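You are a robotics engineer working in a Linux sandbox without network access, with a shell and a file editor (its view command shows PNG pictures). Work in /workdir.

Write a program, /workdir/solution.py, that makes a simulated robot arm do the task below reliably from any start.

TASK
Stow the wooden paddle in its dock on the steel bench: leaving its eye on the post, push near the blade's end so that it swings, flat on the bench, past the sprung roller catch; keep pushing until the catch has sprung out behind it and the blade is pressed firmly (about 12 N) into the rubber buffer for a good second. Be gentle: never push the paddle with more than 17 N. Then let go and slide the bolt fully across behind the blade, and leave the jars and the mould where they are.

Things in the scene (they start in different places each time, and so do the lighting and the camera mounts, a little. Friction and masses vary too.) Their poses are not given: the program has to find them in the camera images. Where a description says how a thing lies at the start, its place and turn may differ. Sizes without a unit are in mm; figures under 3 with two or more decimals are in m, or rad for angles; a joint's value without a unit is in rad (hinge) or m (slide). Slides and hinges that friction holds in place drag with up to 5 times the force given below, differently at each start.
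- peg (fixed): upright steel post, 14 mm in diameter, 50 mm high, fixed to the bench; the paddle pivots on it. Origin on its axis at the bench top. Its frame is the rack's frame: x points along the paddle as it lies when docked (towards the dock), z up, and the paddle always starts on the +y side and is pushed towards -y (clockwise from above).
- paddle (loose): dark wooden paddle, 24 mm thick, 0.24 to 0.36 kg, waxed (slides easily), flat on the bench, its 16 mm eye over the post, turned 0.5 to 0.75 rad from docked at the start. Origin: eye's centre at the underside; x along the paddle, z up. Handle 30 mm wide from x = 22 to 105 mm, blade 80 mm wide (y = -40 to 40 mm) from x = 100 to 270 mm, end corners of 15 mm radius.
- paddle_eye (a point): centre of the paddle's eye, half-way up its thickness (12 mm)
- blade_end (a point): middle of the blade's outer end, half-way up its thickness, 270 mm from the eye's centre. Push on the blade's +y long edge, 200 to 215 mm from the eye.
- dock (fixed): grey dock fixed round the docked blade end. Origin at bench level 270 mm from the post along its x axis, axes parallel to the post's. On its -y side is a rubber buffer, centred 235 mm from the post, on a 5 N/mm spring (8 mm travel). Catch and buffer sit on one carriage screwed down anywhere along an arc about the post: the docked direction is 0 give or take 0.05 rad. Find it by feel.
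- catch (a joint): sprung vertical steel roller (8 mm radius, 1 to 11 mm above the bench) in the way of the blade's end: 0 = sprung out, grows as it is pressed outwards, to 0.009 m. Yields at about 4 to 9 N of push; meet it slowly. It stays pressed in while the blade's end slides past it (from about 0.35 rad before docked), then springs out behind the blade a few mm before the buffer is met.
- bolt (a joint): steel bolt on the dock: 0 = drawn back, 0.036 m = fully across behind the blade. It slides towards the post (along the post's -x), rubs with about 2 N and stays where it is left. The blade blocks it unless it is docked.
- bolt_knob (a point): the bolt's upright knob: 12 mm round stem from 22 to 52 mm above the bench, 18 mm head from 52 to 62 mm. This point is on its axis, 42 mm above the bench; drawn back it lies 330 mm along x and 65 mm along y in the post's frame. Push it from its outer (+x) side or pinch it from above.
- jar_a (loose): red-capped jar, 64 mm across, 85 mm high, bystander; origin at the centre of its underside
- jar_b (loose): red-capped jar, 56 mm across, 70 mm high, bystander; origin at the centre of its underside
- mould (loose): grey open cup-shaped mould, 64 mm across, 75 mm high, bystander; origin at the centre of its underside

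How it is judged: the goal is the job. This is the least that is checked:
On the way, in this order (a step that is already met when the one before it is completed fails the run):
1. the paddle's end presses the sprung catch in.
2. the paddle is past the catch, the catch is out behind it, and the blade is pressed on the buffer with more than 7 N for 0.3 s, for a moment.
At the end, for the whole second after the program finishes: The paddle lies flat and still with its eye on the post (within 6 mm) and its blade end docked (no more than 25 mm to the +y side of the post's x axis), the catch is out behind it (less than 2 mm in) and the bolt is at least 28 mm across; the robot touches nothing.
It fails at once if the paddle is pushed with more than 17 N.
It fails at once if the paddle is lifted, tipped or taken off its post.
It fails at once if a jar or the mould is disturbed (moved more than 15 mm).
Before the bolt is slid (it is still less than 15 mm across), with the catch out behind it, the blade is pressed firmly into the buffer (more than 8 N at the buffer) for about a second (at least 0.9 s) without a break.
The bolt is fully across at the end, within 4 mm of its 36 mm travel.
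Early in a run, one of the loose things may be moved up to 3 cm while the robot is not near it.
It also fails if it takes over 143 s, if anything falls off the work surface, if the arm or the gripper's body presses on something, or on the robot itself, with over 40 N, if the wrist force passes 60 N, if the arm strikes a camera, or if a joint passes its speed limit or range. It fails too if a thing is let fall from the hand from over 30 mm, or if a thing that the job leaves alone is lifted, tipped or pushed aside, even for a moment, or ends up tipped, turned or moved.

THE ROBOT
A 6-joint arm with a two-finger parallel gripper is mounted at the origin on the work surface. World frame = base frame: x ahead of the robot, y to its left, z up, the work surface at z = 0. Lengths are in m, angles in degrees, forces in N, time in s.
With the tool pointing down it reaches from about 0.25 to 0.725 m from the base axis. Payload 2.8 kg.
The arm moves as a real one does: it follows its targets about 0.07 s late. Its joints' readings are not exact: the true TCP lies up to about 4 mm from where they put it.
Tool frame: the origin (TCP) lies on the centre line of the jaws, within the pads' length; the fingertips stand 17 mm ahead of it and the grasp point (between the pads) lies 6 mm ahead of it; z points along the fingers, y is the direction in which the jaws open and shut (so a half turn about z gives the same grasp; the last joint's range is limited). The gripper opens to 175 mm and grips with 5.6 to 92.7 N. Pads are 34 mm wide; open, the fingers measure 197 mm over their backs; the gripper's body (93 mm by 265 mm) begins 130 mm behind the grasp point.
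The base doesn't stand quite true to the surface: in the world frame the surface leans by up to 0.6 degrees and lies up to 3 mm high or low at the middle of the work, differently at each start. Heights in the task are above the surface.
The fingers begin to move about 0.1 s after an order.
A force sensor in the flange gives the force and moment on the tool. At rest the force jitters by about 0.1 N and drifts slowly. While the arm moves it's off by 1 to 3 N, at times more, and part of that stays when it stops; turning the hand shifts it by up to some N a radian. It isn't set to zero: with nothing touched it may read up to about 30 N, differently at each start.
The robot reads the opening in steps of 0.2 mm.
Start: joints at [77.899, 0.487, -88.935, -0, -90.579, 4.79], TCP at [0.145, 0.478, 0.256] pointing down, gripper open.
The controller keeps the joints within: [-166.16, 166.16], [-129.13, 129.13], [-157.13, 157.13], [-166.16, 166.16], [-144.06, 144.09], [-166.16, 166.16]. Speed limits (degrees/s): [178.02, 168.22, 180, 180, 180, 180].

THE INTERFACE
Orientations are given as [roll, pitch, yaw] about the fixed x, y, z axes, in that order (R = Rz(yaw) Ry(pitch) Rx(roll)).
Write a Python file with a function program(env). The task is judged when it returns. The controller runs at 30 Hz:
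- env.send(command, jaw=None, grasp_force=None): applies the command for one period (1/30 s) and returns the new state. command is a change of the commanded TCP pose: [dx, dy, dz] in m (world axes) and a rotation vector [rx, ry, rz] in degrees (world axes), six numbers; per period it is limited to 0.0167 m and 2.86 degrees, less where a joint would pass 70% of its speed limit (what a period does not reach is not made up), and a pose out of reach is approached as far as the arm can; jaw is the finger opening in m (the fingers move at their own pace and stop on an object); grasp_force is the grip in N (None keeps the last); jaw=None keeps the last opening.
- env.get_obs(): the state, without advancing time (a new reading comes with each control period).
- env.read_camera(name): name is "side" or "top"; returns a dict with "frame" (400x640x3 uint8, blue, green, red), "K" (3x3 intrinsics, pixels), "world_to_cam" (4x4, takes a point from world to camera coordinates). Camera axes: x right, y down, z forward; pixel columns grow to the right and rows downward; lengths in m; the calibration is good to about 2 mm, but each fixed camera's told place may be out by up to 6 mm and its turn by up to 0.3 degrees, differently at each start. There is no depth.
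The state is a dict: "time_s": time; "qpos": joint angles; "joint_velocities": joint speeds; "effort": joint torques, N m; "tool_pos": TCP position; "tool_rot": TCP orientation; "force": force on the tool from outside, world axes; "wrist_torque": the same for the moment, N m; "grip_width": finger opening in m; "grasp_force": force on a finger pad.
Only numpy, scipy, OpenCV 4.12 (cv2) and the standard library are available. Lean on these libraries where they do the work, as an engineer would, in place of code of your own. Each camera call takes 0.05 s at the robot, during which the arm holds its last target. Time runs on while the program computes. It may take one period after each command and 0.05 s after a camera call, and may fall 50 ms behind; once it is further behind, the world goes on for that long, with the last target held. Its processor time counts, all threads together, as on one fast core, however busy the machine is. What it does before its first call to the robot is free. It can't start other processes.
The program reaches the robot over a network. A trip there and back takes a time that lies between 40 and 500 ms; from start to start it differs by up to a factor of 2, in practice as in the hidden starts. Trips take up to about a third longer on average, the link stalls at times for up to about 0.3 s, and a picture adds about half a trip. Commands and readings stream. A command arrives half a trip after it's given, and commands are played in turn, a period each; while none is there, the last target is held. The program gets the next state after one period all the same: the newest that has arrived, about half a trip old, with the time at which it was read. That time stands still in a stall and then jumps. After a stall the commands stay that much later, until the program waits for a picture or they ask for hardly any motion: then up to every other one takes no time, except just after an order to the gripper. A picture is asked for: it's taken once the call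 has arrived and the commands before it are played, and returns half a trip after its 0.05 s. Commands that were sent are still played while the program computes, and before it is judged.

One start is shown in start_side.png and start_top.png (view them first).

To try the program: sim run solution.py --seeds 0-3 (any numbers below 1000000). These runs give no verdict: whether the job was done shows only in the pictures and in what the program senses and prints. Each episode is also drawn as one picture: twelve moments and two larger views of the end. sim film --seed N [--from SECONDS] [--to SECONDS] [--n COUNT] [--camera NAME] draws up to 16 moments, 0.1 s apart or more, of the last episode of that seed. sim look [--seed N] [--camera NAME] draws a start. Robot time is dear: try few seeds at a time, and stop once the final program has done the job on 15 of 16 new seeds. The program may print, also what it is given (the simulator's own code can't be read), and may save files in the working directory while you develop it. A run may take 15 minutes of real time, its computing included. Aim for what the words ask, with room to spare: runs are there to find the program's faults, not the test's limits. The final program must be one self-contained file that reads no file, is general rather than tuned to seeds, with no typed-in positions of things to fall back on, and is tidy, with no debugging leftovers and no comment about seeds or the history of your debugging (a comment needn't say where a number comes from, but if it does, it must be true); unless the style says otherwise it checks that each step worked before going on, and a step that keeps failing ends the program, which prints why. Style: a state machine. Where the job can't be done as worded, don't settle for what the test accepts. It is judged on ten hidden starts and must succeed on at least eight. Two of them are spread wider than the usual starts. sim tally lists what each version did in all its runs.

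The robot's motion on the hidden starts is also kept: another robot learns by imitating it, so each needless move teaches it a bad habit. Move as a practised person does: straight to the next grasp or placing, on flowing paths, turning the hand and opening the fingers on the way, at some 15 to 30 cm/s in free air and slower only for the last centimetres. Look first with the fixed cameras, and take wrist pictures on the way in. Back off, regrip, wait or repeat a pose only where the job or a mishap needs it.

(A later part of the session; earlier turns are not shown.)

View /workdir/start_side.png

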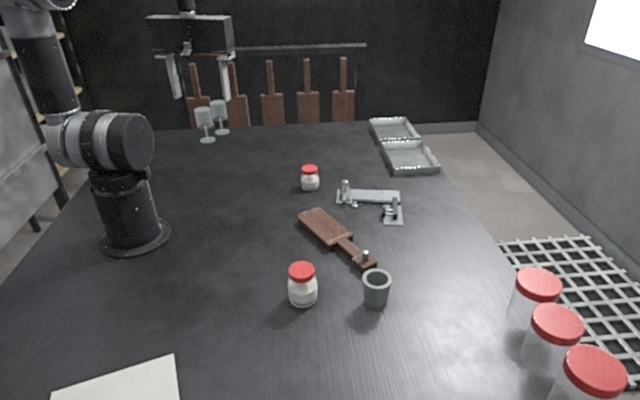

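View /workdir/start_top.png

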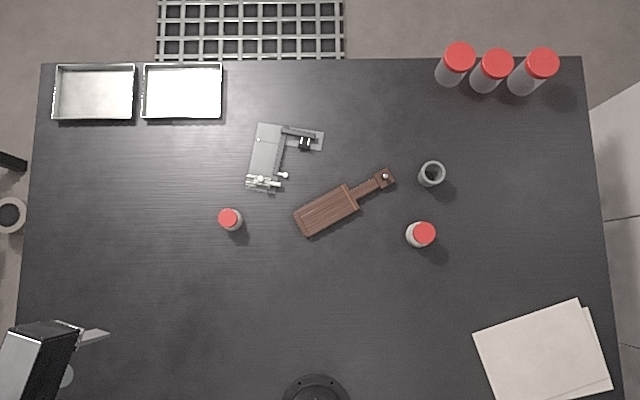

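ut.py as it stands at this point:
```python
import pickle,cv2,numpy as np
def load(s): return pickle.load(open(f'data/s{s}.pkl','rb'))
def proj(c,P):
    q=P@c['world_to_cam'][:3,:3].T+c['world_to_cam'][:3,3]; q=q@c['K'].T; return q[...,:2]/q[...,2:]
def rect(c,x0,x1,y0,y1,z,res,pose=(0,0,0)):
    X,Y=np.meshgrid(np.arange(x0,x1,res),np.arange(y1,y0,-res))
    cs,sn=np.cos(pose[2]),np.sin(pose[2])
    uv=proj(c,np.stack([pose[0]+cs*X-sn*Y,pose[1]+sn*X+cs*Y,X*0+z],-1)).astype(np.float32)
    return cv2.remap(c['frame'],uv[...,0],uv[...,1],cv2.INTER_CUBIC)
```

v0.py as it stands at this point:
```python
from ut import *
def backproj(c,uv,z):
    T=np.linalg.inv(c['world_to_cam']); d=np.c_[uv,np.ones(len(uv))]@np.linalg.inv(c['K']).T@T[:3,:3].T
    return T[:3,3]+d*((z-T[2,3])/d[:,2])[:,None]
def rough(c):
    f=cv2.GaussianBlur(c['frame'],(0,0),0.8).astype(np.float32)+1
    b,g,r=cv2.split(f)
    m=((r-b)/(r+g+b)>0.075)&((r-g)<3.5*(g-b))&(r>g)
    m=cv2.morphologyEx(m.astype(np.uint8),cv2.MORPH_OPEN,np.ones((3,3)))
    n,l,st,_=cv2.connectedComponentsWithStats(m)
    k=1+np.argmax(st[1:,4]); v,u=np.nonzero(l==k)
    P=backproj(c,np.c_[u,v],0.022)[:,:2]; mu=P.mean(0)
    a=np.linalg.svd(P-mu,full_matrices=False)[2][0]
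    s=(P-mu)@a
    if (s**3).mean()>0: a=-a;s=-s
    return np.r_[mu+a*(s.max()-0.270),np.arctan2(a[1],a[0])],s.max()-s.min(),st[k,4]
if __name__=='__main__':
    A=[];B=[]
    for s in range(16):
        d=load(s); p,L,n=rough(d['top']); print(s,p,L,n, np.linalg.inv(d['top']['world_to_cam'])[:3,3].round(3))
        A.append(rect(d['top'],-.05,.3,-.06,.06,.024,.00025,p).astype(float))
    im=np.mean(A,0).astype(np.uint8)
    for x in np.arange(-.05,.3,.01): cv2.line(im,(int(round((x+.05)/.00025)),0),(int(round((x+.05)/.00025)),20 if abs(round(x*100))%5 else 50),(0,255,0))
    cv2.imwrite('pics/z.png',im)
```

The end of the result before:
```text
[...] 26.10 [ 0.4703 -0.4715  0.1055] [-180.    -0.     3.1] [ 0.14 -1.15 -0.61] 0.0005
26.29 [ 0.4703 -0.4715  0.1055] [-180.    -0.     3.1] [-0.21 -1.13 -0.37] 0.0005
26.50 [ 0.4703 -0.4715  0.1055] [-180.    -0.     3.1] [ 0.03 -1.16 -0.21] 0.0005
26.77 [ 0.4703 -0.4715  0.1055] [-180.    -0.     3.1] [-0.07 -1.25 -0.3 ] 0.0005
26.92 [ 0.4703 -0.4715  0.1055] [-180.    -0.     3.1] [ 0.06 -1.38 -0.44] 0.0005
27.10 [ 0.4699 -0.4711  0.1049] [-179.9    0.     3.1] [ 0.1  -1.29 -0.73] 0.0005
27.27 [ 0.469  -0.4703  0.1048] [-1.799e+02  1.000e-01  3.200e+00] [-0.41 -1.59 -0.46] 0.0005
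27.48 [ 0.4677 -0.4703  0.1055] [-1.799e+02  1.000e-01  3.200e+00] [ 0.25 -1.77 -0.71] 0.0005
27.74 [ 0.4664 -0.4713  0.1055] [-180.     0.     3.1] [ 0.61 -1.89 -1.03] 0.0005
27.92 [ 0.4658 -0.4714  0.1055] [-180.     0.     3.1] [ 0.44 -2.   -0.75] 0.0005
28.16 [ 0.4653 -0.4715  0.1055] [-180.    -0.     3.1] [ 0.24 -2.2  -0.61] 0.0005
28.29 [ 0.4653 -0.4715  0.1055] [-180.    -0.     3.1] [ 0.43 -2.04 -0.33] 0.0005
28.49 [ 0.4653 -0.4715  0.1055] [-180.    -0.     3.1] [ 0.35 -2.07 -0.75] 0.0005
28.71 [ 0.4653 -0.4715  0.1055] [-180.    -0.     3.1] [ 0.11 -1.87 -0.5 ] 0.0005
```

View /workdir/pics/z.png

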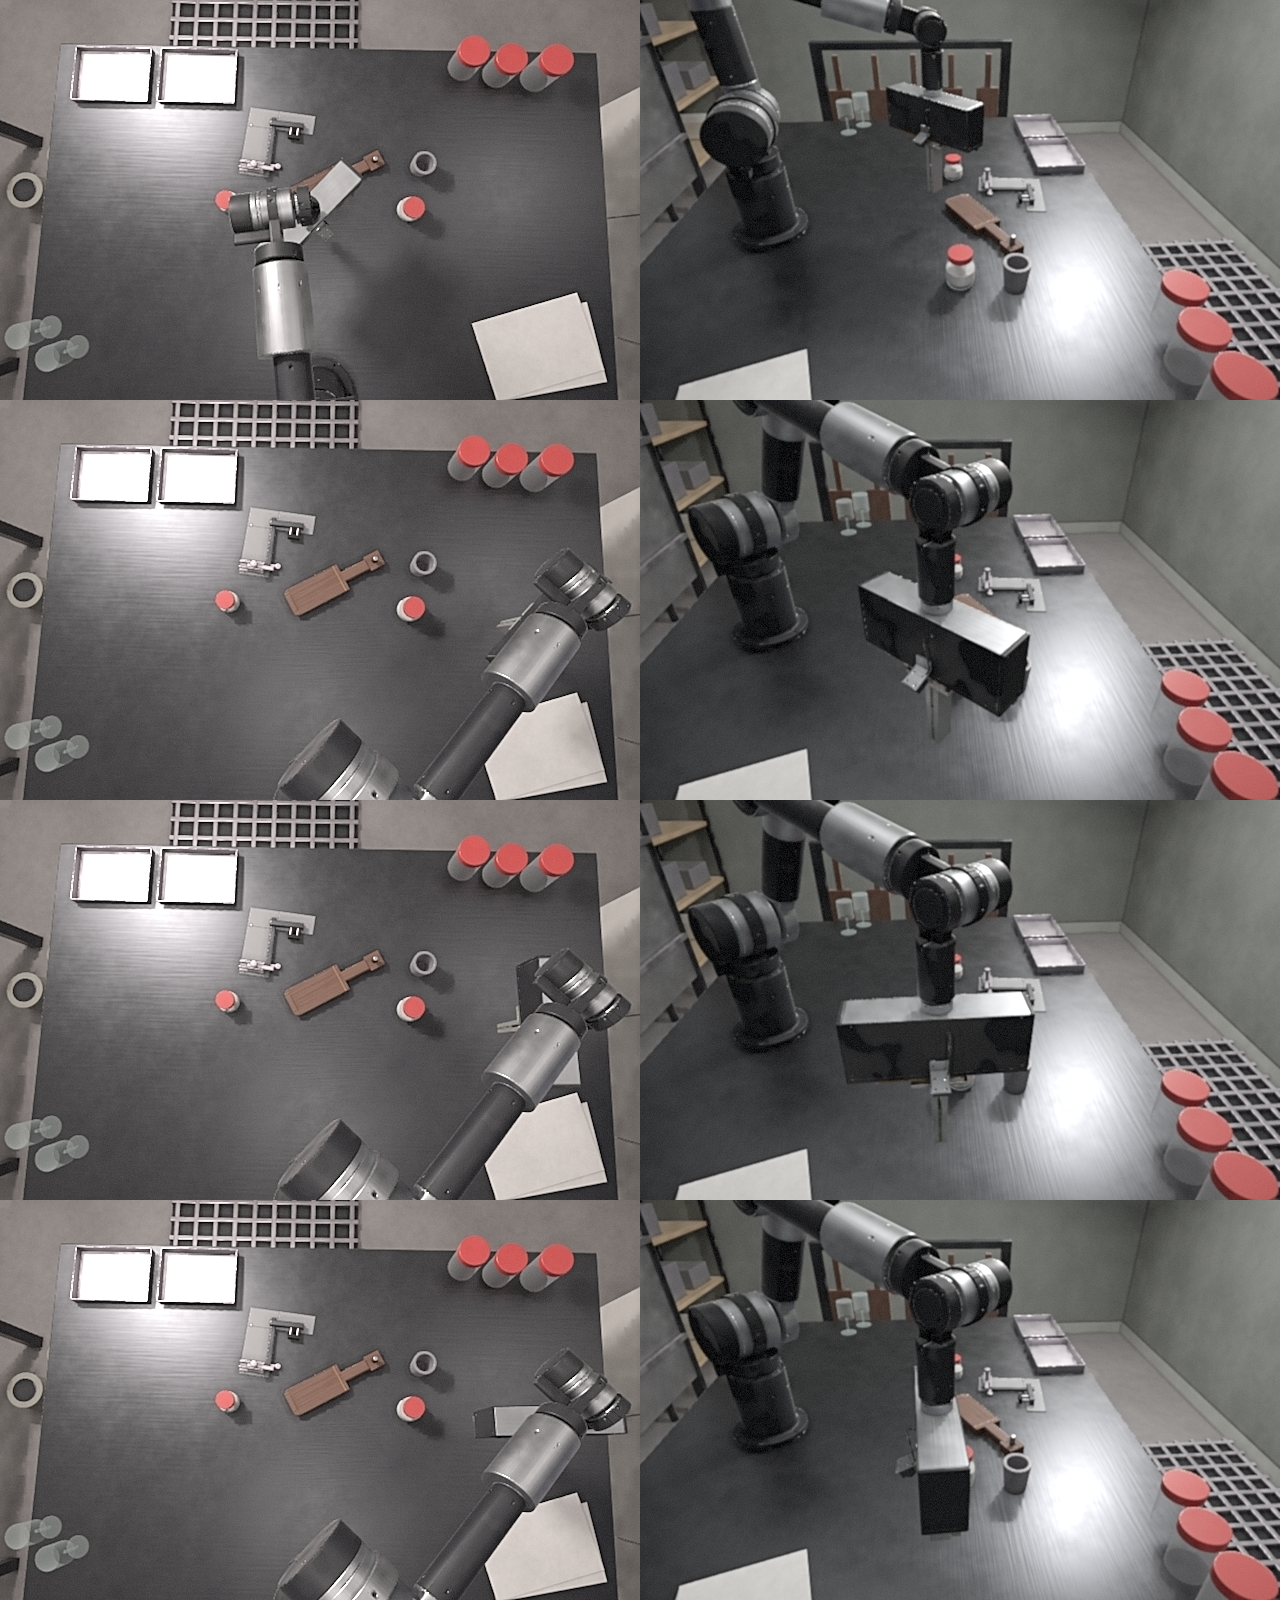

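```bash
cd /workdir; python3 - <<'E'
from ut import *
from scipy.spatial.transform import Rotation as R
log,pics=pickle.load(open('data/t1.pkl','rb'))
rows=[]
for draw in (0,1):
  out=[]
  for i,n in((0,'side'),(1,'side'),(2,'side'),(2,'top')):
    p=pics[i];c=p[n];o=p['obs'];Rm=R.from_euler('xyz',o['tool_rot'],degrees=True).as_matrix()
    u=proj(c,o['tool_pos']+[0,0,.03]).astype(int); 
    im=cv2.resize(c['frame'][u[1]-40:u[1]+40,u[0]-25:u[0]+25],None,fx=9,fy=9,interpolation=cv2.INTER_CUBIC)
    im=(255*(im/255.)**.7).astype(np.uint8)
    if draw:
      for z in(.017,-.03):
        P=np.array([[.017,.011,z],[-.017,.011,z],[-.017,-.011,z],[.017,-.011,z]])@Rm.T+o['tool_pos']
        cv2.polylines(im,[((proj(c,P)-u+[25.5,40.5])*9).astype(np.int32)],True,(0,255,0))
    out.append(im)
  rows.append(np.hstack(out))
cv2.imwrite('pics/z.png',np.vstack(rows))
E
```

View /workdir/pics/z.png

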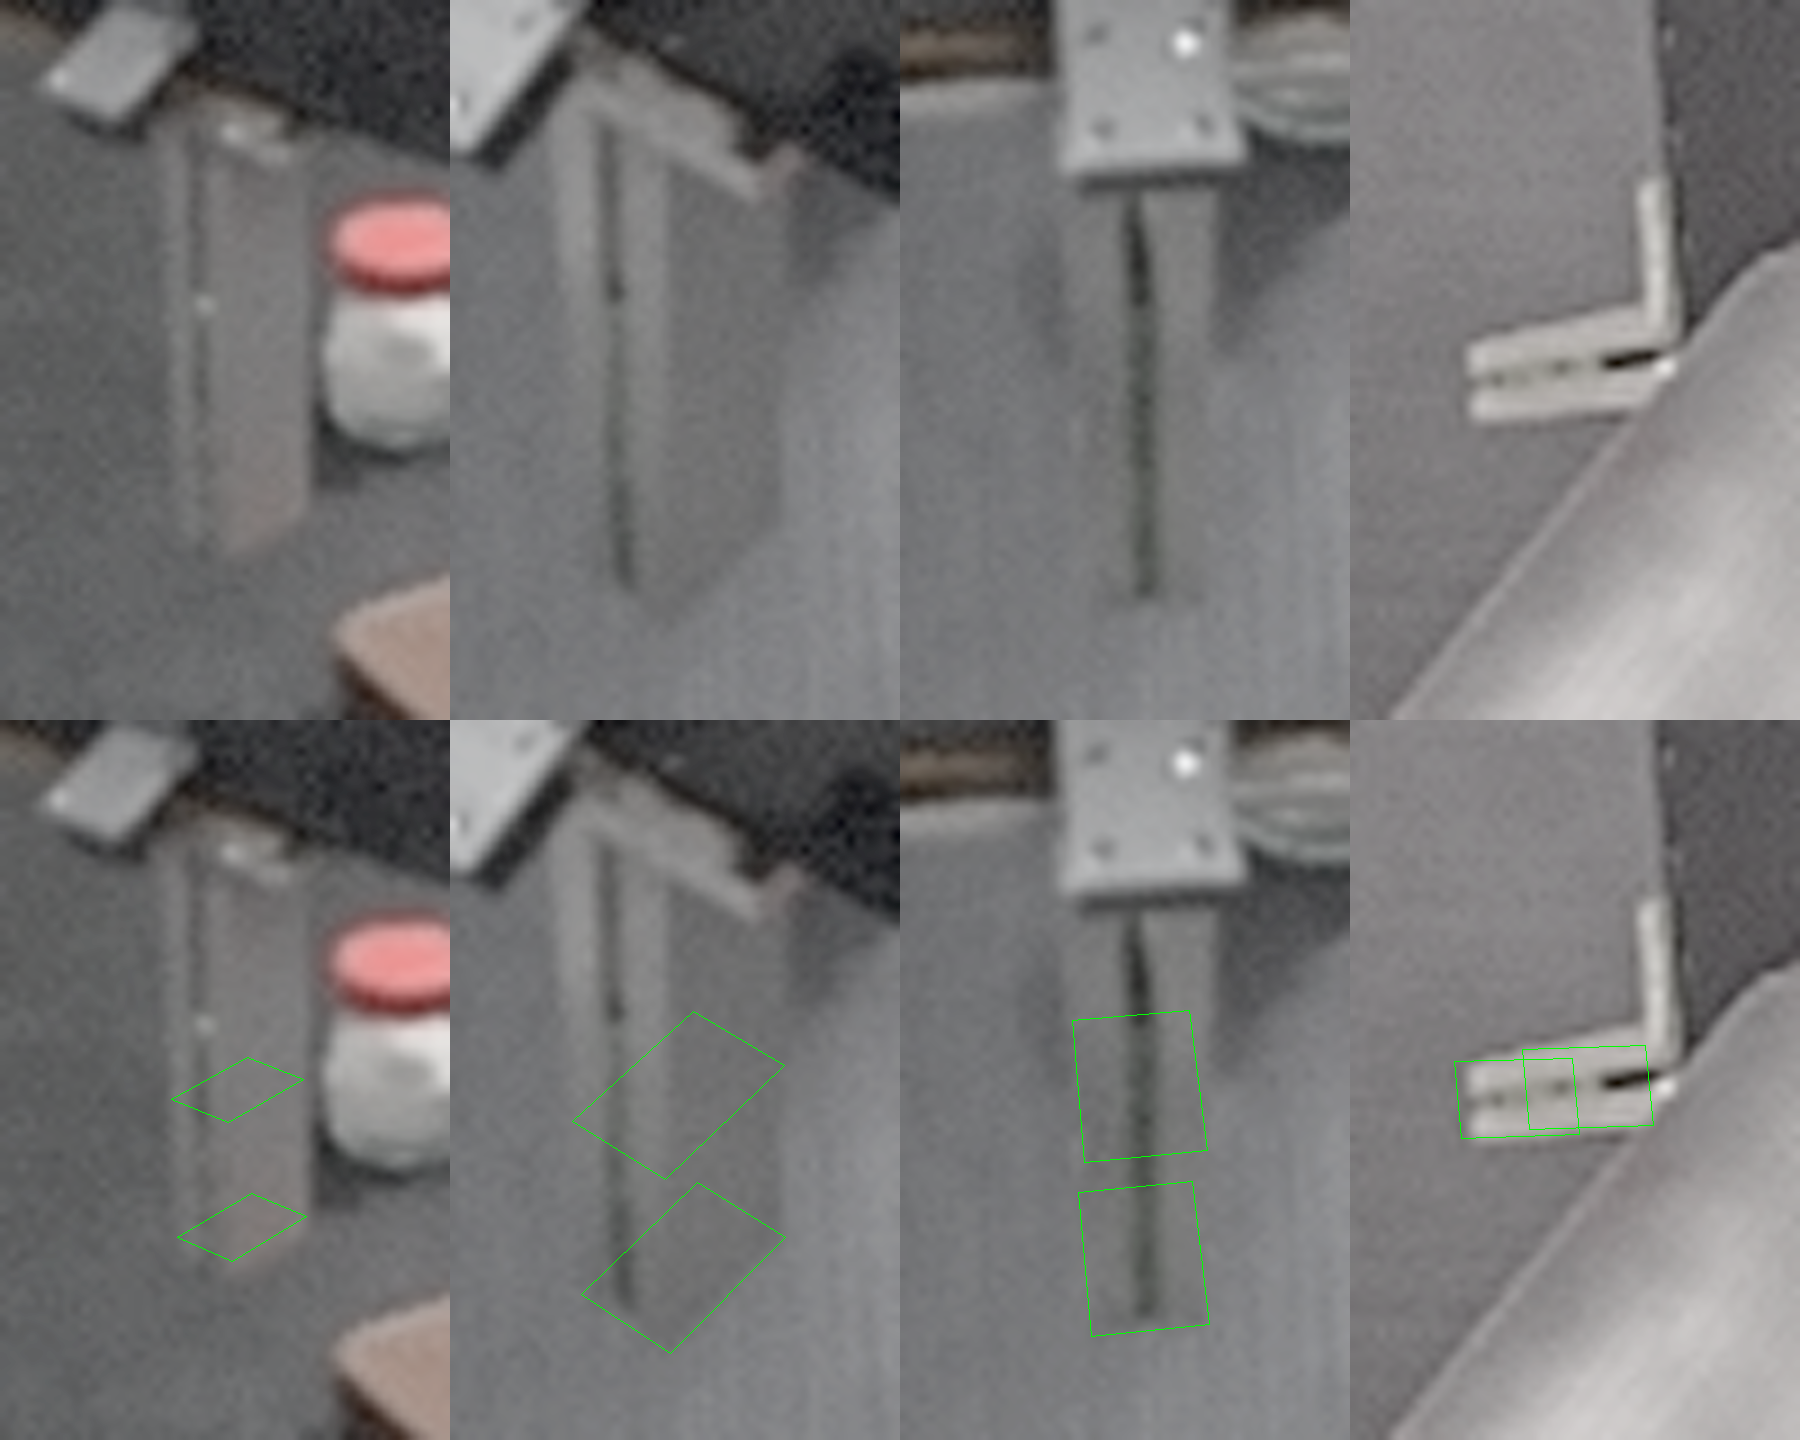

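```bash
cd /workdir; cat > vis.py <<'E'
import cv2
import numpy as np
from scipy.ndimage import map_coordinates
from scipy.optimize import minimize

PADDLE_THICKNESS=0.024
PLATE_HEIGHT=0.003
PADDLE_EDGES = np.array([
    [(-23, -23), (23, -23)], [(28, -15), (95, -15)], [(100, -19), (100, -40)], [(100, -40), (255, -40)],
    [(270, -25), (270, 25)], [(255, 40), (100, 40)], [(100, 40), (100, 19)], [(95, 15), (28, 15)],
    [(23, 23), (-23, 23)], [(-23, 23), (-23, -23)]]) / 1000
PLATE_EDGES = np.array([
    [(186, -108), (378, -108)], [(378, -108), (378, 45)], [(372, 91), (292, 91)],
    [(212, -52), (186, -52)], [(186, -52), (186, -108)]]) / 1000

def rot(a):
    c,s=np.cos(a),np.sin(a); return np.array([[c,-s],[s,c]])

class View:
    def __init__(self, shot):
        self.P = shot["K"] @ shot["world_to_cam"][:3]
        image = shot["frame"].astype(np.float32)
        self.bgr = cv2.GaussianBlur(image, (0, 0), 0.7)
        b,g,r=cv2.split(self.bgr)
        self.warmth = r-b
        self.grey = np.log(self.bgr.mean(2)+10)
    def H(self,z):
        return np.c_[self.P[:,:2], self.P[:,2]*z+self.P[:,3]]
    def pixels(self,xy,z):
        return cv2.perspectiveTransform(xy.reshape(-1,1,2),self.H(z))[:,0]
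    def world(self,uv,z):
        return cv2.perspectiveTransform(uv.reshape(-1,1,2).astype(float),np.linalg.inv(self.H(z)))[:,0]
    def steps(self,image,outline,pose,z,reach):
        pts,nrm=outline
        R=rot(pose[2])
        xy=np.vstack([pts-reach*nrm,pts+reach*nrm])@R.T+pose[:2]
        uv=self.pixels(xy,z)
        i,o=np.split(map_coordinates(image,uv.T[::-1],order=1,mode='nearest'),2)
        return i-o

def outline(edges,step=0.004):
    P=[];N=[]
    for a,b in edges:
        L=np.linalg.norm(b-a); n=int(L/step); P.append(np.linspace(a,b,n+2)[1:-1]); d=(b-a)/L; N.append(np.tile([d[1],-d[0]],(n,1)))
    return np.vstack(P),np.vstack(N)
PAD=outline(PADDLE_EDGES); PLA=outline(PLATE_EDGES)
def refine(f,x,st):
    r=minimize(lambda q:-f(q),x,method='Nelder-Mead',options=dict(initial_simplex=np.vstack([x,x+np.diag(st)]),xatol=2e-4,fatol=1e-2)); return r.x,-r.fun
def fitp(v,p):
    for reach in(.005,.0025):
        p,s=refine(lambda q:v.steps(v.warmth,PAD,q,.024,reach).mean(),p,[.003,.003,.02])
    return p,s
def fitd(v,p,a=None):
    f=lambda q,r:np.tanh(v.steps(v.grey,PLA,q,PLATE_HEIGHT,r)/.5).mean()
    if a is None:
        A=p[2]-np.arange(.3,1,.01); a=A[np.argmax([f(np.r_[p[:2],a],.005) for a in A])]
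    q=np.r_[p[:2],a]
    for reach in(.005,.0025): q,s=refine(lambda q:f(q,reach),q,[.002,.002,.01])
    return q,s
if __name__=='__main__':
    from v0 import *; import time
    np.set_printoptions(suppress=True,linewidth=200,precision=1)
    E=[];Q=[]
    for s in range(16):
        d=load(s); t=time.time(); v=View(d['top']); p,sp=fitp(v,rough(d['top'])[0]); q,sq=fitd(v,p); t=time.time()-t
        w=View(d['side']); p2,sp2=fitp(w,p); q2,sq2=fitd(w,p2,q[2])
        at=lambda p,x:p[:2]+rot(p[2])@x
        e=np.r_[rot(-q[2])@(q[:2]-p[:2]),p2-p,at(q2,[.33,0])-at(q,[.33,0]),q2[2]-q[2]]*1000;E.append(e);Q.append(q)
        f=v.bgr; m=((f[...,2]>1.5*f[...,1])&(f[...,2]>150)&(abs(f[...,1]-f[...,0])<20)).astype(np.uint8)
        n,l,st,ce=cv2.connectedComponentsWithStats(m)
        J=(v.world(ce[1:][st[1:,4]>100],.078)-q[:2])@rot(q[2])*1000; J=J[np.linalg.norm(J-[200,100],axis=1)<350]
        print(s,e,'%.1f %.2f %.1f %.2f th %.3f t %.3f'%(sp,sq,sp2,sq2,p[2]-q[2],t),J.ravel())
    print(np.mean(E,0),np.std(E,0)); np.save('data/Q.npy',Q)
E
python3 vis.py
cat > t2.py <<'E'
import numpy as np, cv2
def program(env):
    a=env.read_camera('top')['frame']; ims=[a]
    for k in range(3):
        for i in range(90): env.send([0]*6)
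        ims.append(env.read_camera('top')['frame'])
    cv2.imwrite('/workdir/data/mv_%d.png'%(int(a.sum())%1000000),np.hstack([cv2.absdiff(i,a)[80:300,170:480]*3 for i in ims[1:]]+[a[80:300,170:480]]))
E
sim run t2.py --seeds 0-5 | grep ran; python3 -c "
import cv2,glob,numpy as np
cv2.imwrite('pics/z.png',np.vstack([cv2.imread(f) for f in glob.glob('data/mv_*')]))"
```

View /workdir/pics/z.png

```text
0 [-0.1 -2.4 -6.2 -2.  -0.4 -5.5  6.6 -0.4] 13.7 0.83 8.1 0.55 th 0.499 t 0.031 [420.5 173.3 -90.4 101.9]
1 [ -1.8   0.2   6.1 -20.5  -6.9   6.  -17.1  -3.3] 11.5 0.68 5.5 0.52 th 0.637 t 0.026 [-120.3  127.9  376.1  165.3]
2 [-0.6 -2.6 -4.3 -4.3 -2.3 -2.1  9.2 -2.8] 13.6 0.82 7.5 0.18 th 0.535 t 0.023 [ 425.6  180.3 -115.1  128.7]
3 [-2.  -2.1 -0.6 -9.1 -5.5 -0.4 -1.1 -3. ] 14.4 0.50 6.7 0.33 th 0.630 t 0.025 [ 385.8  179.2 -113.6  125.9]
4 [-2.  -0.6  1.6  2.4  9.3  1.1  5.6 11.1] 15.6 0.73 11.1 0.55 th 0.617 t 0.022 [ 427.7  187.3 -113.2  129.5]
5 [-1.7  0.1 -0.9 -3.3  1.6  1.  10.6  1.4] 14.2 0.79 7.5 0.47 th 0.562 t 0.022 [ 389.9  169.3 -113.9  137.5]
6 [-1.6 -1.5  4.   6.  -8.4  6.6 13.3  1.1] 12.3 0.73 7.9 0.61 th 0.710 t 0.021 [ 374.3  158.6 -139.9  138.7]
7 [-1.1 -2.9 -2.8  2.9 -4.9 -0.8 17.3  0.4] 16.0 0.25 9.2 0.45 th 0.567 t 0.022 [ 429.3  183.9 -125.3  120.3]
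8 [ -1.4  -0.8  -2.2 -12.2   0.5  -1.9  -4.7  -1.4] 14.1 0.67 10.0 0.46 th 0.563 t 0.023 [-129.1  107.1  384.6  173.8]
9 [ -1.8  -0.9 -10.8  -4.6   2.1 -12.1   0.5  -5.3] 15.3 0.80 8.2 0.54 th 0.515 t 0.022 [-139.6  132.5  388.5  177.6]
10 [-1.6 -0.2 -1.1 10.8 -0.3  0.8 19.5  3.4] 11.5 0.63 6.9 0.49 th 0.583 t 0.024 [ 378.1  178.6 -104.9  128.7]
11 [-2.2 -0.1  4.9  1.5  0.4  8.7  5.6  2.7] 14.9 0.65 11.6 0.47 th 0.629 t 0.023 [ 410.4  171.  -100.   109.2]
12 [-2.2 -2.2 -4.  -2.1 15.6 -9.1  7.3 11.5] 12.8 0.75 10.6 0.53 th 0.634 t 0.024 [ 398.   189.  -131.5  113.1]
13 [ -1.1  -1.4  -7.9  -6.8  -3.   -6.5   2.1 -15.5] 13.7 0.69 6.7 0.30 th 0.704 t 0.020 [ 399.3  156.2 -135.7  117.9]
14 [ -2.   -1.6  -0.2 -12.4   5.8  -0.4  -9.9  -0.5] 12.2 0.67 9.4 0.54 th 0.515 t 0.022 [-101.   131.6  382.9  177.3]
15 [ -1.4  -1.2   2.1 -15.2  -2.    0.3  -1.    3.6] 12.1 0.55 11.6 0.57 th 0.712 t 0.023 [ 390.6  160.5 -106.7  137.6]
[-1.5 -1.3 -1.4 -4.3  0.1 -0.9  4.   0.2] [0.6 1.  4.5 8.  5.9 5.3 9.3 6.1]
seed 0: ran (13.04 s)
seed 1: ran (13.64 s)
seed 2: ran (13.47 s)
seed 3: ran (13.42 s)
seed 4: ran (13.28 s)
seed 5: ran (13.99 s)
```

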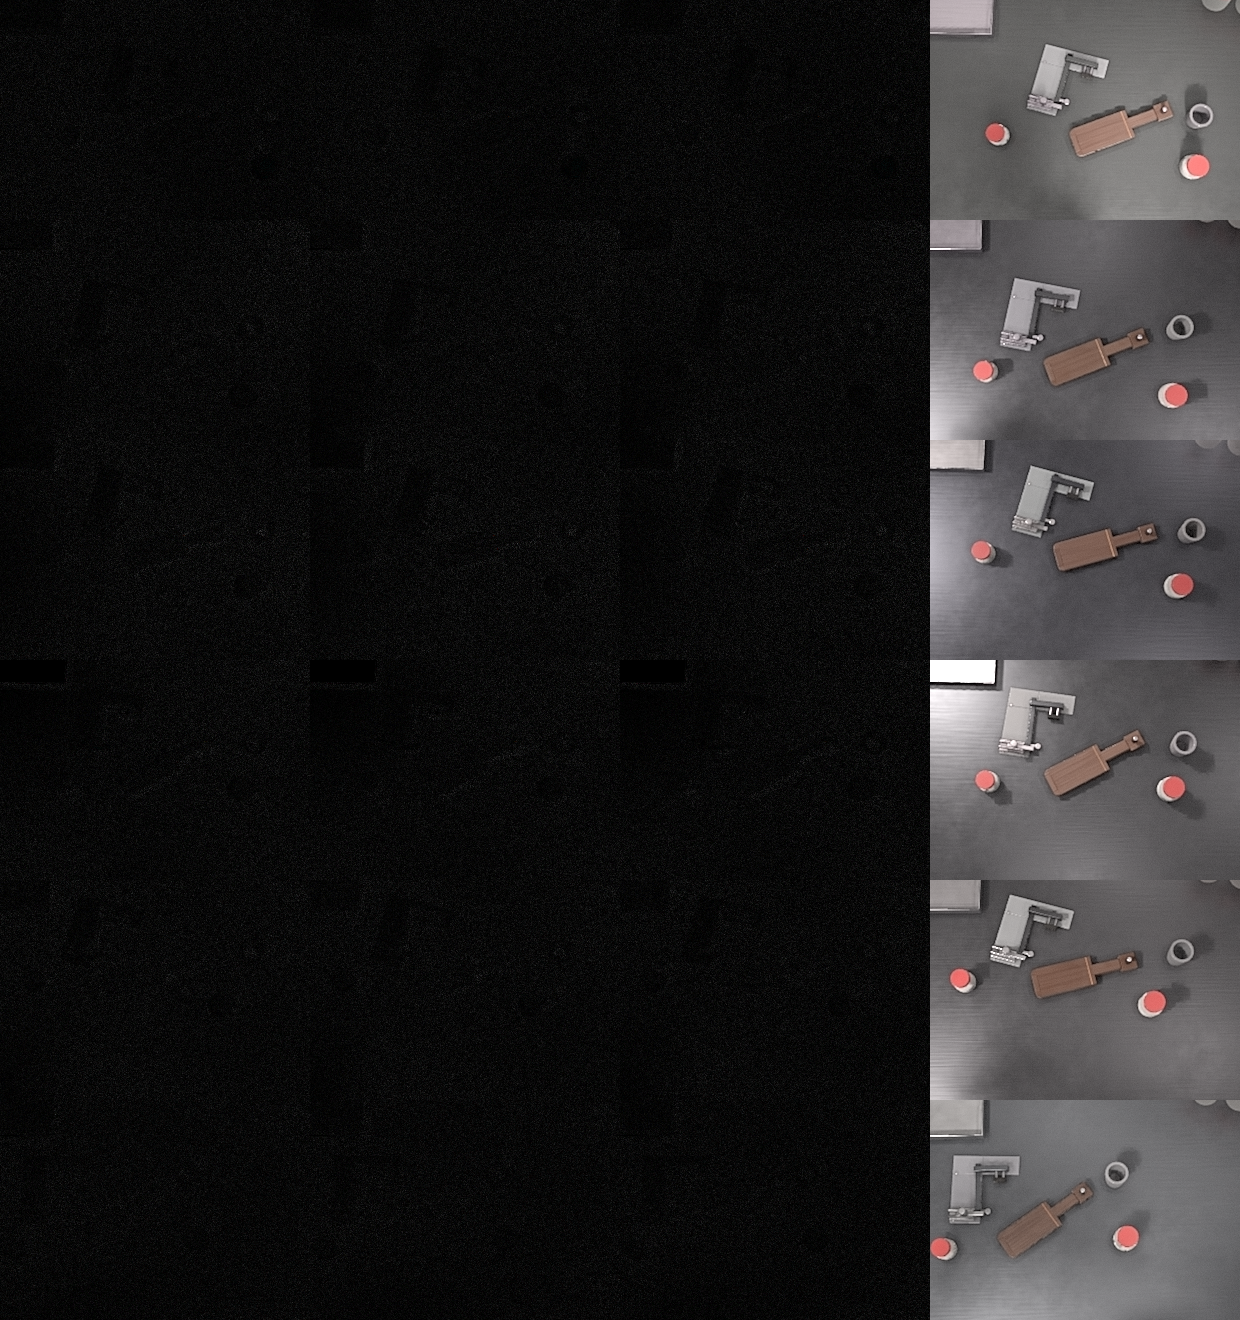

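```bash
cd /workdir; cat > solution.py <<'E'
"""Stow the paddle in its dock, press it into the buffer and slide the bolt across.

The fixed cameras give the post, the paddle and the dock. The closed fingers then swing
the paddle round the post; catch, buffer and the bolt's end stop are found by feel.
Lengths are in m, angles in rad, forces in N, times in s.
"""
import cv2
import numpy as np
from scipy.interpolate import BSpline
from scipy.ndimage import map_coordinates
from scipy.optimize import minimize

# ---------------------------------------------------------------- the things
PADDLE_THICKNESS = 0.024
PLATE_THICKNESS = 0.005
# Straight edges, anticlockwise: the paddle in its own frame, the dock's plate in the post's.
PADDLE_EDGES = np.array([
    [(-23, -23), (23, -23)], [(28, -15), (95, -15)], [(100, -19), (100, -40)],
    [(100, -40), (255, -40)], [(270, -25), (270, 25)], [(255, 40), (100, 40)],
    [(100, 40), (100, 19)], [(95, 15), (28, 15)], [(23, 23), (-23, 23)],
    [(-23, 23), (-23, -23)]]) / 1000
PLATE_EDGES = np.array([
    [(185, -108), (376, -108)], [(376, -108), (376, 45)], [(370, 90), (292, 90)],
    [(212, -52), (185, -52)], [(185, -52), (185, -108)]]) / 1000


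class Failure(Exception):
    """A step did not work; the message says why."""


def rot(angle):
    c, s = np.cos(angle), np.sin(angle)
    return np.array([[c, -s], [s, c]])


# ---------------------------------------------------------------- seeing
def sample_edges(edges, spacing=0.004):
    """Points along the edges, and the outward normal at each."""
    points, normals = [], []
    for a, b in edges:
        length = np.linalg.norm(b - a)
        count = int(length / spacing)
        points.append(np.linspace(a, b, count + 2)[1:-1])
        normals.append(np.tile(rot(-np.pi / 2) @ (b - a) / length, (count, 1)))
    return np.vstack(points), np.vstack(normals)


PADDLE_OUTLINE = sample_edges(PADDLE_EDGES)
PLATE_OUTLINE = sample_edges(PLATE_EDGES)


def maximise(score, start, steps):
    simplex = np.vstack([start, start + np.diag(steps)])
    result = minimize(lambda x: -score(x), start, method="Nelder-Mead",
                      options={"initial_simplex": simplex, "xatol": 2e-4, "fatol": 1e-3})
    return result.x


class View:
    """One picture. A pose is (x, y, heading) of a frame whose origin is on the post."""

    def __init__(self, shot):
        self.projection = shot["K"] @ shot["world_to_cam"][:3]
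        self.origin = np.linalg.inv(shot["world_to_cam"])[:3, 3]
        self.bgr = cv2.GaussianBlur(shot["frame"].astype(np.float32), (0, 0), 0.7)
        blue, green, red = cv2.split(self.bgr)
        self.warmth = (red - blue) / (red + green + blue + 30)
        self.brightness = np.log(red + green + blue + 30)

    def to_pixels(self, xy, z):
        uvw = np.c_[xy, np.broadcast_to(z, len(xy)), np.ones(len(xy))] @ self.projection.T
        return uvw[:, :2] / uvw[:, 2:]

    def to_world(self, pixels, z):
        rays = np.c_[pixels, np.ones(len(pixels))] @ np.linalg.inv(self.projection[:, :3]).T
        return self.origin[:2] + rays[:, :2] * (z - self.origin[2]) / rays[:, 2:]

    def contrast(self, image, outline, pose, z, reach):
        """The image's value just inside the outline less that just outside, point by point."""
        points, normals = outline
        inside, outside = (
            map_coordinates(image, self.to_pixels(xy @ rot(pose[2]).T + pose[:2], z).T[::-1],
                            order=1, mode="nearest")
            for xy in (points - reach * normals, points + reach * normals))
        return inside - outside

    def paddle_score(self, pose, reach=0.003):
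        points, normals = PADDLE_OUTLINE
        camera = (self.origin[:2] - pose[:2]) @ rot(pose[2])
        faces_camera = ((camera - points) * normals).sum(axis=1) > 0
        z = np.where(faces_camera, 0.0, PADDLE_THICKNESS)
        return np.tanh(self.contrast(self.warmth, PADDLE_OUTLINE, pose, z, reach) / 0.08).mean()

    def dock_score(self, pose, reach=0.003):
        step = self.contrast(self.brightness, PLATE_OUTLINE, pose, PLATE_THICKNESS, reach)
        return np.tanh(step / 0.3).mean()

    def paddle_guesses(self):
        """Rough poses, both ways round, of every brown patch about as long as the paddle."""
        blue, green, red = cv2.split(self.bgr)
        brown = (self.warmth > np.median(self.warmth) + 0.035) & (red - green < 4 * (green - blue))
        brown = cv2.morphologyEx(brown.astype(np.uint8), cv2.MORPH_OPEN, np.ones((3, 3)))
        count, labels, stats, _ = cv2.connectedComponentsWithStats(brown)
        for label in 1 + np.flatnonzero(stats[1:, cv2.CC_STAT_AREA] > 600):
            xy = self.to_world(np.argwhere(labels == label)[:, ::-1], PADDLE_THICKNESS)
            centre = xy.mean(axis=0)
            axis = np.linalg.eigh(np.cov(xy.T))[1][:, 1]
            if 0.14 < np.ptp(xy @ axis) < 0.36:
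                for way in (axis, -axis):
                    end = ((xy - centre) @ way).max()
                    yield np.r_[centre + way * (end - 0.270), np.arctan2(way[1], way[0])]

    def fit(self, score, pose, reaches=(0.007, 0.003)):
        for reach in reaches:
            pose = maximise(lambda p: score(p, reach), pose, [reach, reach, 4 * reach])
        return pose
E
cat > v2.py <<'E'
from ut import *; from solution import *; import time
np.set_printoptions(suppress=True,linewidth=200,precision=1)
E=[];A=[];B=[]
for s in range(16):
    d=load(s); t=time.time(); v=View(d['top']); G=[v.fit(v.paddle_score,g) for g in v.paddle_guesses()]; p=max(G,key=v.paddle_score)
    w=View(d['side']); p2=w.fit(w.paddle_score,p,(.014,.007,.003))
    An=np.arange(.3,1,.01); a=An[np.argmax([v.dock_score(p-[0,0,a],.005)+w.dock_score(p2-[0,0,a],.008) for a in An])]
    q=v.fit(v.dock_score,p-[0,0,a],(.004,.003)); q2=w.fit(w.dock_score,p2-[0,0,a]);t=time.time()-t
    at=lambda p,x:p[:2]+rot(p[2])@x
    e=np.r_[rot(-q[2])@(q[:2]-p[:2]),p2-p,at(q2,[.33,0])-at(q,[.33,0]),q2[2]-q[2]]*1000;E.append(e)
    print(s,e,'%.2f %.2f %.2f %.2f th %.3f %.3f t %.3f'%(v.paddle_score(p),v.dock_score(q),w.paddle_score(p2),w.dock_score(q2),p[2]-q[2],a,t),[round(v.paddle_score(g),2) for g in G])
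    A.append(np.hstack([rect(d['top'],-.03,.03,-.03,.03,.05,.0002,[*p[:2],q[2]]),rect(d['top'],.3,.36,.035,.095,.062,.0002,q),rect(d['side'],-.03,.03,-.03,.03,.05,.0002,[*p2[:2],q2[2]]),rect(d['side'],.3,.36,.035,.095,.062,.0002,q2)]))
    B.append(rect(d['top'],.15,.39,-.12,.1,.005,.0002,q))
print(np.mean(E,0),np.std(E,0))
im=np.mean(A,0).astype(np.uint8)
for k in range(4): cv2.circle(im,(150+300*k,150),45 if k%2 else 35,(0,0,255))
b=np.mean(B,0).astype(np.uint8)
for e in PLATE_EDGES: cv2.line(b,*[(int((x-.15)/.0002),int((.1-y)/.0002)) for x,y in e],(0,255,0))
cv2.imwrite('pics/z.png',np.vstack([im[:,:1200],b[:,:1200]]))
E
python3 v2.py
```

View /workdir/pics/z.png

```text
0 [ 5.1  2.2 -1.9  8.  16.8 -6.3  2.6  1. ] 0.49 0.97 0.36 0.79 th 0.492 0.490 t 0.193 [np.float32(0.04), np.float32(0.01), np.float32(0.06), np.float32(0.05), np.float32(0.03), np.float32(0.05), np.float32(0.49), np.float32(0.2)]
1 [ -0.8   2.4   6.2 -11.1  -0.4   6.2 -20.4  -4. ] 0.45 0.91 0.29 0.78 th 0.634 0.630 t 0.133 [np.float32(0.03), np.float32(0.03), np.float32(0.45), np.float32(0.18), np.float32(0.06), np.float32(0.06)]
2 [ 7.1 -2.1  1.4 20.8 11.3 -2.2  6.3 -2.4] 0.53 0.97 0.34 0.33 th 0.537 0.550 t 0.136 [np.float32(0.02), np.float32(0.02), np.float32(0.53), np.float32(0.2), np.float32(0.05), np.float32(0.07)]
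3 [-1.6 -7.   5.6  4.6 -1.7 -0.4 -4.3 -4.9] 0.47 0.74 0.34 0.56 th 0.627 0.640 t 0.079 [np.float32(0.47), np.float32(0.18)]
4 [-3.9  4.3  2.   0.9 -6.4  0.9  2.3  6.7] 0.46 0.94 0.29 0.80 th 0.616 0.600 t 0.085 [np.float32(0.46), np.float32(0.17)]
5 [ 5.   1.1  2.4 13.9  2.1  0.2  6.1  3.1] 0.47 0.96 0.39 0.69 th 0.567 0.560 t 0.084 [np.float32(0.47), np.float32(0.19)]
6 [-4.8  0.2  8.5  4.7 -6.3  6.   9.2 -6.1] 0.38 0.94 0.31 0.85 th 0.704 0.700 t 0.084 [np.float32(0.38), np.float32(0.15)]
7 [-1.1 -3.9  1.2 17.3 -0.4 -1.4 12.2  1. ] 0.55 0.43 0.34 0.69 th 0.569 0.580 t 0.086 [np.float32(0.55), np.float32(0.21)]
8 [-6.4  2.1 -1.1 -7.6  6.4 -1.4 -6.8 -6.9] 0.59 0.87 0.32 0.70 th 0.560 0.560 t 0.079 [np.float32(0.59), np.float32(0.19)]
9 [  4.4   1.7 -13.1  18.5  -3.5 -11.9  -2.1  -9.9] 0.54 0.96 0.36 0.80 th 0.525 0.520 t 0.151 [np.float32(0.54), np.float32(0.23), np.float32(0.03), np.float32(0.02), np.float32(0.06), np.float32(0.06)]
10 [ 1.   4.6 -4.8 30.9 -9.9 -0.2 16.   5.8] 0.40 0.87 0.22 0.73 th 0.603 0.590 t 0.080 [np.float32(0.4), np.float32(0.16)]
11 [-4.   3.3  4.8  2.9 -6.1  8.5  2.7  0.5] 0.49 0.87 0.29 0.73 th 0.623 0.620 t 0.080 [np.float32(0.49), np.float32(0.18)]
12 [-4.  -4.3 -0.2 -1.1 26.3 -9.1  3.9  6.4] 0.41 0.93 0.32 0.78 th 0.611 0.630 t 0.090 [np.float32(0.41), np.float32(0.17)]
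13 [  6.2  -0.4  -5.4  13.8  -2.8  -6.2  -0.8 -18.6] 0.47 0.90 0.41 0.52 th 0.706 0.710 t 0.080 [np.float32(0.47), np.float32(0.2)]
14 [ -2.3  -6.9   8.5 -10.9 -11.   -0.4 -12.6  -3.3] 0.42 0.90 0.29 0.80 th 0.522 0.540 t 0.077 [np.float32(0.42), np.float32(0.17)]
15 [ -1.7  -2.4   5.2 -14.1 -26.3  -0.4  -5.   -1.6] 0.49 0.81 0.36 0.80 th 0.715 0.710 t 0.086 [np.float32(0.49), np.float32(0.19)]
[-0.1 -0.3  1.2  5.7 -0.7 -1.1  0.6 -2.1] [ 4.2  3.6  5.5 12.5 11.7  5.3  8.9  6.4]
```

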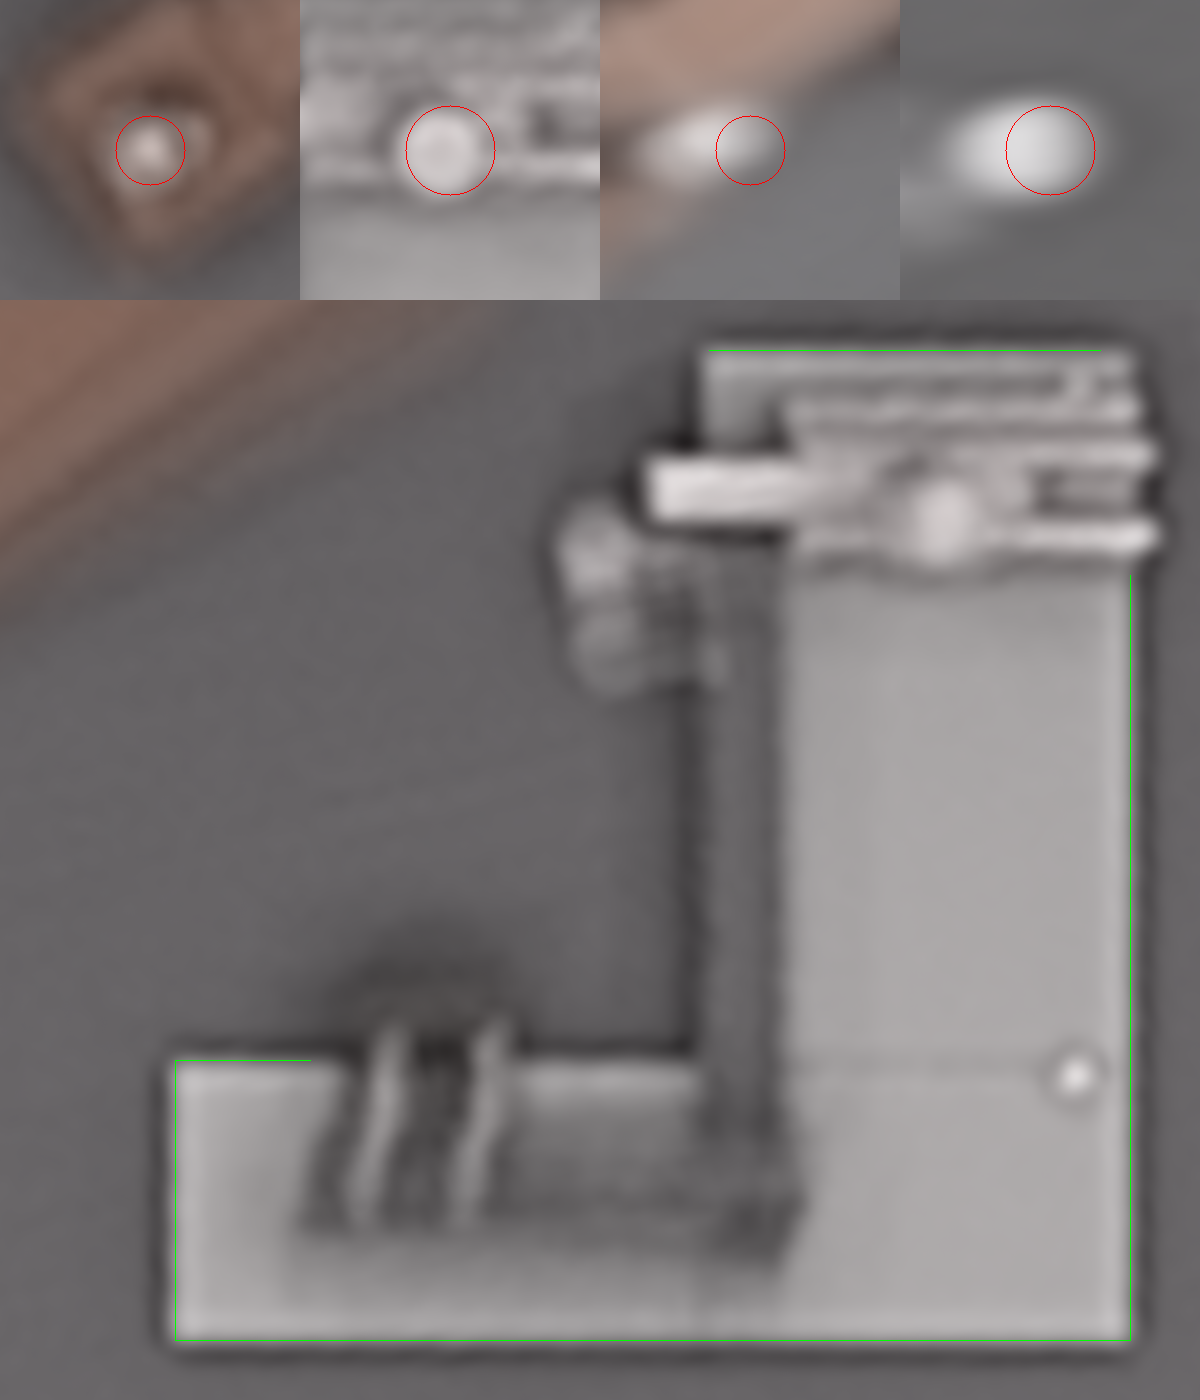

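```bash
cd /workdir; python3 - <<'E'
s=open('solution.py').read()
s=s.replace('''    [(185, -108), (376, -108)], [(376, -108), (376, 45)], [(370, 90), (292, 90)],
    [(212, -52), (185, -52)], [(185, -52), (185, -108)]]) / 1000''','''    [(186, -108), (377, -108)], [(377, -108), (377, 45)], [(370, 90), (292, 90)],
    [(212, -52), (186, -52)], [(186, -52), (186, -108)]]) / 1000''')
s=s.replace("self.warmth = (red - blue) / (red + green + blue + 30)","self.warmth = red - blue")
a=s.index("        points, normals = PADDLE_OUTLINE\n        camera"); b=s.index("    def dock_score")
s=s[:a]+'''        step = self.contrast(self.warmth, PADDLE_OUTLINE, pose, PADDLE_THICKNESS, reach)
        return np.tanh(step / 25).mean()

'''+s[b:]
a=s.index("        brown = (self.warmth"); b=s.index("        count, labels")
s=s[:a]+'''        tint = self.warmth / (red + green + blue + 30)
        brown = (tint > np.median(tint) + 0.045) & (red - green < 4 * (green - blue))
        brown = cv2.morphologyEx(brown.astype(np.uint8), cv2.MORPH_OPEN, np.ones((3, 3)))
'''+s[b:]
s=s.replace("count, labels, stats, _","_, labels, stats, _")
s=s[:s.index("    def fit(self")]+'''    def fit_paddle(self, pose, reaches):
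        for reach in reaches:
            pose = maximise(lambda p: self.paddle_score(p, reach), pose, [reach, reach, 4 * reach])
        return pose


def triangulate(views, points, z):
    """Plan position of a point at a height of about z that each view places at its own spot."""
    normal, target = np.diag([0, 0, 2.0]), np.array([0, 0, 2.0 * z])
    for view, xy in zip(views, points):
        ray = np.r_[xy, z] - view.origin
        across = np.eye(3) - np.outer(ray, ray) / (ray @ ray)
        normal, target = normal + across, target + across @ view.origin
    return np.linalg.solve(normal, target)[:2]


def locate(top, side):
    """The post's place, the rack's heading, and the paddle's angle from that heading."""
    fits = [top.fit_paddle(guess, (0.008, 0.003)) for guess in top.paddle_guesses()]
    paddle = max(fits, key=top.paddle_score, default=None)
    if paddle is None or top.paddle_score(paddle) < 0.25:
        raise Failure("the paddle is not to be seen")
    eye_top, eye_side = paddle[:2], side.fit_paddle(paddle, (0.014, 0.007, 0.003))[:2]

    def score(x, reach):
        """x holds the heading, and the post as the top and as the side camera place it."""
        stray = np.sum((x[1:3] - eye_top) ** 2) / 0.02 ** 2
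        return (top.dock_score(x[[1, 2, 0]], reach)
                + side.dock_score(x[[3, 4, 0]], 1.5 * reach) - stray)

    starts = [np.r_[paddle[2] - turn, eye_top, eye_side] for turn in np.arange(0.35, 1.0, 0.01)]
    x = max(starts, key=lambda start: score(start, 0.006))
    for reach in (0.006, 0.003):
        x = maximise(lambda p: score(p, reach), x, [0.01, 0.002, 0.002, 0.003, 0.006])
    if score(x, 0.003) < 0.6:
        raise Failure("the dock is not to be seen")
    heading, posts = x[0], x[1:].reshape(2, 2)
    to_dock = rot(heading) @ (0.270, 0)
    post = triangulate((top, side), posts + to_dock, PLATE_THICKNESS) - to_dock
    blade = (eye_top + rot(paddle[2]) @ (0.2, 0) - posts[0]) @ rot(heading)
    DBG.update(locals())
    return post, heading, np.arctan2(blade[1], blade[0])
DBG={}
'''
open('solution.py','w').write(s)
E
cat > v3.py <<'E'
from ut import *; from solution import *; import time,sys
np.set_printoptions(suppress=True,linewidth=200,precision=1)
for s in range(16):
    d=load(s); t=time.time(); v=View(d['top']);w=View(d['side']); p,h,a=locate(v,w); t=time.time()-t; D=DBG;x=D['x']
    print(s,p*1000,'%.3f %.3f'%(h,a),(x[1:3]-D['eye_top'])*1000,(x[3:]-x[1:3])*1000,(p-x[1:3])*1000,'%.2f %.2f %.2f t %.2f'%(v.paddle_score(D['paddle']),v.dock_score(x[[1,2,0]]),w.dock_score(x[[3,4,0]],.0045),t),len(D['fits']))
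E
python3 v3.py
cat > t3_tail.py <<'E'

import pickle
def program(env):
    post,h,a0=locate(View(env.read_camera('top')),View(env.read_camera('side')))
    o=env.send([0]*6); st=dict(p=o['tool_pos'].copy(),yaw=np.radians(o['tool_rot'][2])); log=[]
    def go(p,yaw,tag):
        o=env.send([*(p-st['p']),0,0,np.degrees(yaw-st['yaw'])],jaw=0.0,grasp_force=40); st.update(p=np.array(p),yaw=yaw); log.append((tag,np.array(p),o)); return o
    def mv(p,yaw,T,tag='mv'):
        p0,y0=st['p'],st['yaw']; t=np.linspace(0,1,int(T*30)+1)[1:]
        for s in 10*t**3-15*t**4+6*t**5: o=go(p0+(p-p0)*s,y0+(yaw-y0)*s,tag)
        return o
    yaw=h-np.radians(30)
    cs=[rot(yaw)@(x*.017,y*.011) for x in(1,-1) for y in(1,-1)]
    c=min(cs,key=lambda c:c@rot(h+.3)[:,1])
    tcp=lambda a,z=.028:np.r_[post+rot(h+a)@(.2075,.04)-c,z]
    def ang(o):
        v=(o['tool_pos'][:2]+c-post)@rot(h); return np.arctan2(v[1],v[0])-np.arctan2(.04,.2075)
    a=a0+.12
    mv(tcp(a,.14),yaw,3); mv(tcp(a),yaw,1.5); mv(tcp(a),yaw,1,'rest')
    f0=np.mean([l[2]['force'] for l in log[-10:]],0)
    o=log[-1][2]
    for i in range(1200):
        F=(o['force']-f0)[:2]@rot(h+a)[:,1]
        if a>.09: a-=.015/30/.2075
        else: a=max(a-.008/30/.2075, min(a,ang(o)-(13-F)/6000/.2075))
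        o=go(tcp(a),yaw,'push')
        if a<.09 and F>11.5: break
    mv(tcp(a),yaw,2,'hold')
    for i in range(60):
        a+=.004/30/.2075; go(tcp(a),yaw,'back')
    mv(tcp(a),yaw,1,'rest2')
    mv(tcp(a+.03,.12),yaw,1)
    W=lambda x,z:np.r_[post+rot(h)@(x,.065),z]
    yaw=h-np.pi/2
    mv(W(.365,.12),yaw,1.5);mv(W(.365,.06),yaw,1);o=mv(W(.365,.06),yaw,1,'rest3')
    f1=np.mean([l[2]['force'] for l in log[-10:]],0); x=.365
    for i in range(600):
        F=(o['force']-f1)[:2]@rot(h)[:,0]
        x-=(.012 if x>.324 else .003)/30; o=go(W(x,.06),yaw,'bolt')
        if F>14 or x<.3: break
    mv(W(x,.06),yaw,1,'hold2'); mv(W(x+.01,.06),yaw,1,'b2'); mv(W(x+.01,.14),yaw,1)
    pickle.dump((post,h,a0,c,log),open('/workdir/data/t3.pkl','wb'))
E
cat solution.py t3_tail.py > t3.py; sim run t3.py --seeds 3
```

```text
0 [ 640.5 -155.1] 1.298 0.503 [ 0.1 -0. ] [-6.7  1.7] [-3.6  0.5] 0.57 0.97 0.89 t 0.07 2
1 [615.5 -19.5] 1.536 0.629 [-0.7 -1.1] [  5.9 -21.1] [ 4.2 -3. ] 0.49 0.91 0.88 t 0.08 2
2 [ 621.4 -210.3] 1.322 0.542 [ 1.1 -0.3] [-1.   6.1] [-1.1  1.2] 0.57 0.97 0.42 t 0.07 2
3 [ 632.1 -148.1] 1.445 0.630 [ 0.2 -1.2] [-0.9 -3.9] [-0.1 -0.6] 0.59 0.74 0.68 t 0.07 2
4 [ 566.1 -235.9] 1.316 0.614 [-0.5 -1.2] [0.8 1.4] [0.3 0.3] 0.63 0.93 0.90 t 0.07 2
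5 [ 527.5 -179.8] 1.365 0.557 [-0.4 -0.8] [-0.7  6. ] [-0.7  1. ] 0.58 0.96 0.80 t 0.07 2
6 [ 581.2 -177.1] 1.395 0.711 [-0.2 -0.7] [5.7 8.1] [2.4 1.2] 0.52 0.93 0.94 t 0.06 2
7 [ 623.2 -126.8] 1.358 0.572 [ 0.4 -0.6] [-1.8 10.9] [-1.9  1.8] 0.64 0.43 0.81 t 0.07 2
8 [ 610.4 -137.8] 1.495 0.561 [-0.1 -0.9] [-2.1 -8.7] [-0.6 -1.4] 0.58 0.87 0.80 t 0.08 2
9 [ 629.3 -194.9] 1.491 0.513 [-0.3 -0.8] [-13.  -3.] [-6.4 -0.2] 0.62 0.96 0.89 t 0.07 2
10 [ 566.3 -154.7] 1.334 0.579 [-0.3 -0.9] [-0.5 15.1] [-1.   2.6] 0.50 0.87 0.85 t 0.06 2
11 [ 518.9 -270.9] 1.310 0.622 [-0.4 -1.2] [8.2 2.1] [4.1 0.3] 0.61 0.87 0.85 t 0.08 2
12 [ 552.9 -189.3] 1.340 0.635 [-0.1 -1.2] [-9.1  3.2] [-4.9  0.9] 0.54 0.93 0.88 t 0.07 2
13 [ 616.3 -239.3] 1.361 0.703 [-0.5 -0.1] [-7.2 -1.5] [-3.5  0. ] 0.57 0.90 0.62 t 0.07 2
14 [ 520.2 -103.8] 1.516 0.515 [-0.1 -1.2] [ -0.6 -12.6] [ 0.1 -1.9] 0.52 0.90 0.90 t 0.07 2
15 [535.6 -65. ] 1.308 0.711 [-0.2 -0.9] [-1.2 -6.9] [-0.2 -1. ] 0.52 0.81 0.90 t 0.06 2
seed 3: ran (67.21 s)
  peaks (forces smoothed over 0.04 s; joint_speed as a share of its limit): {'wrist_N': 19.97, 'joint_speed': 0.51}
seed 3 drawn, picture: /workdir/pics/film_26_3.png
1 run
```

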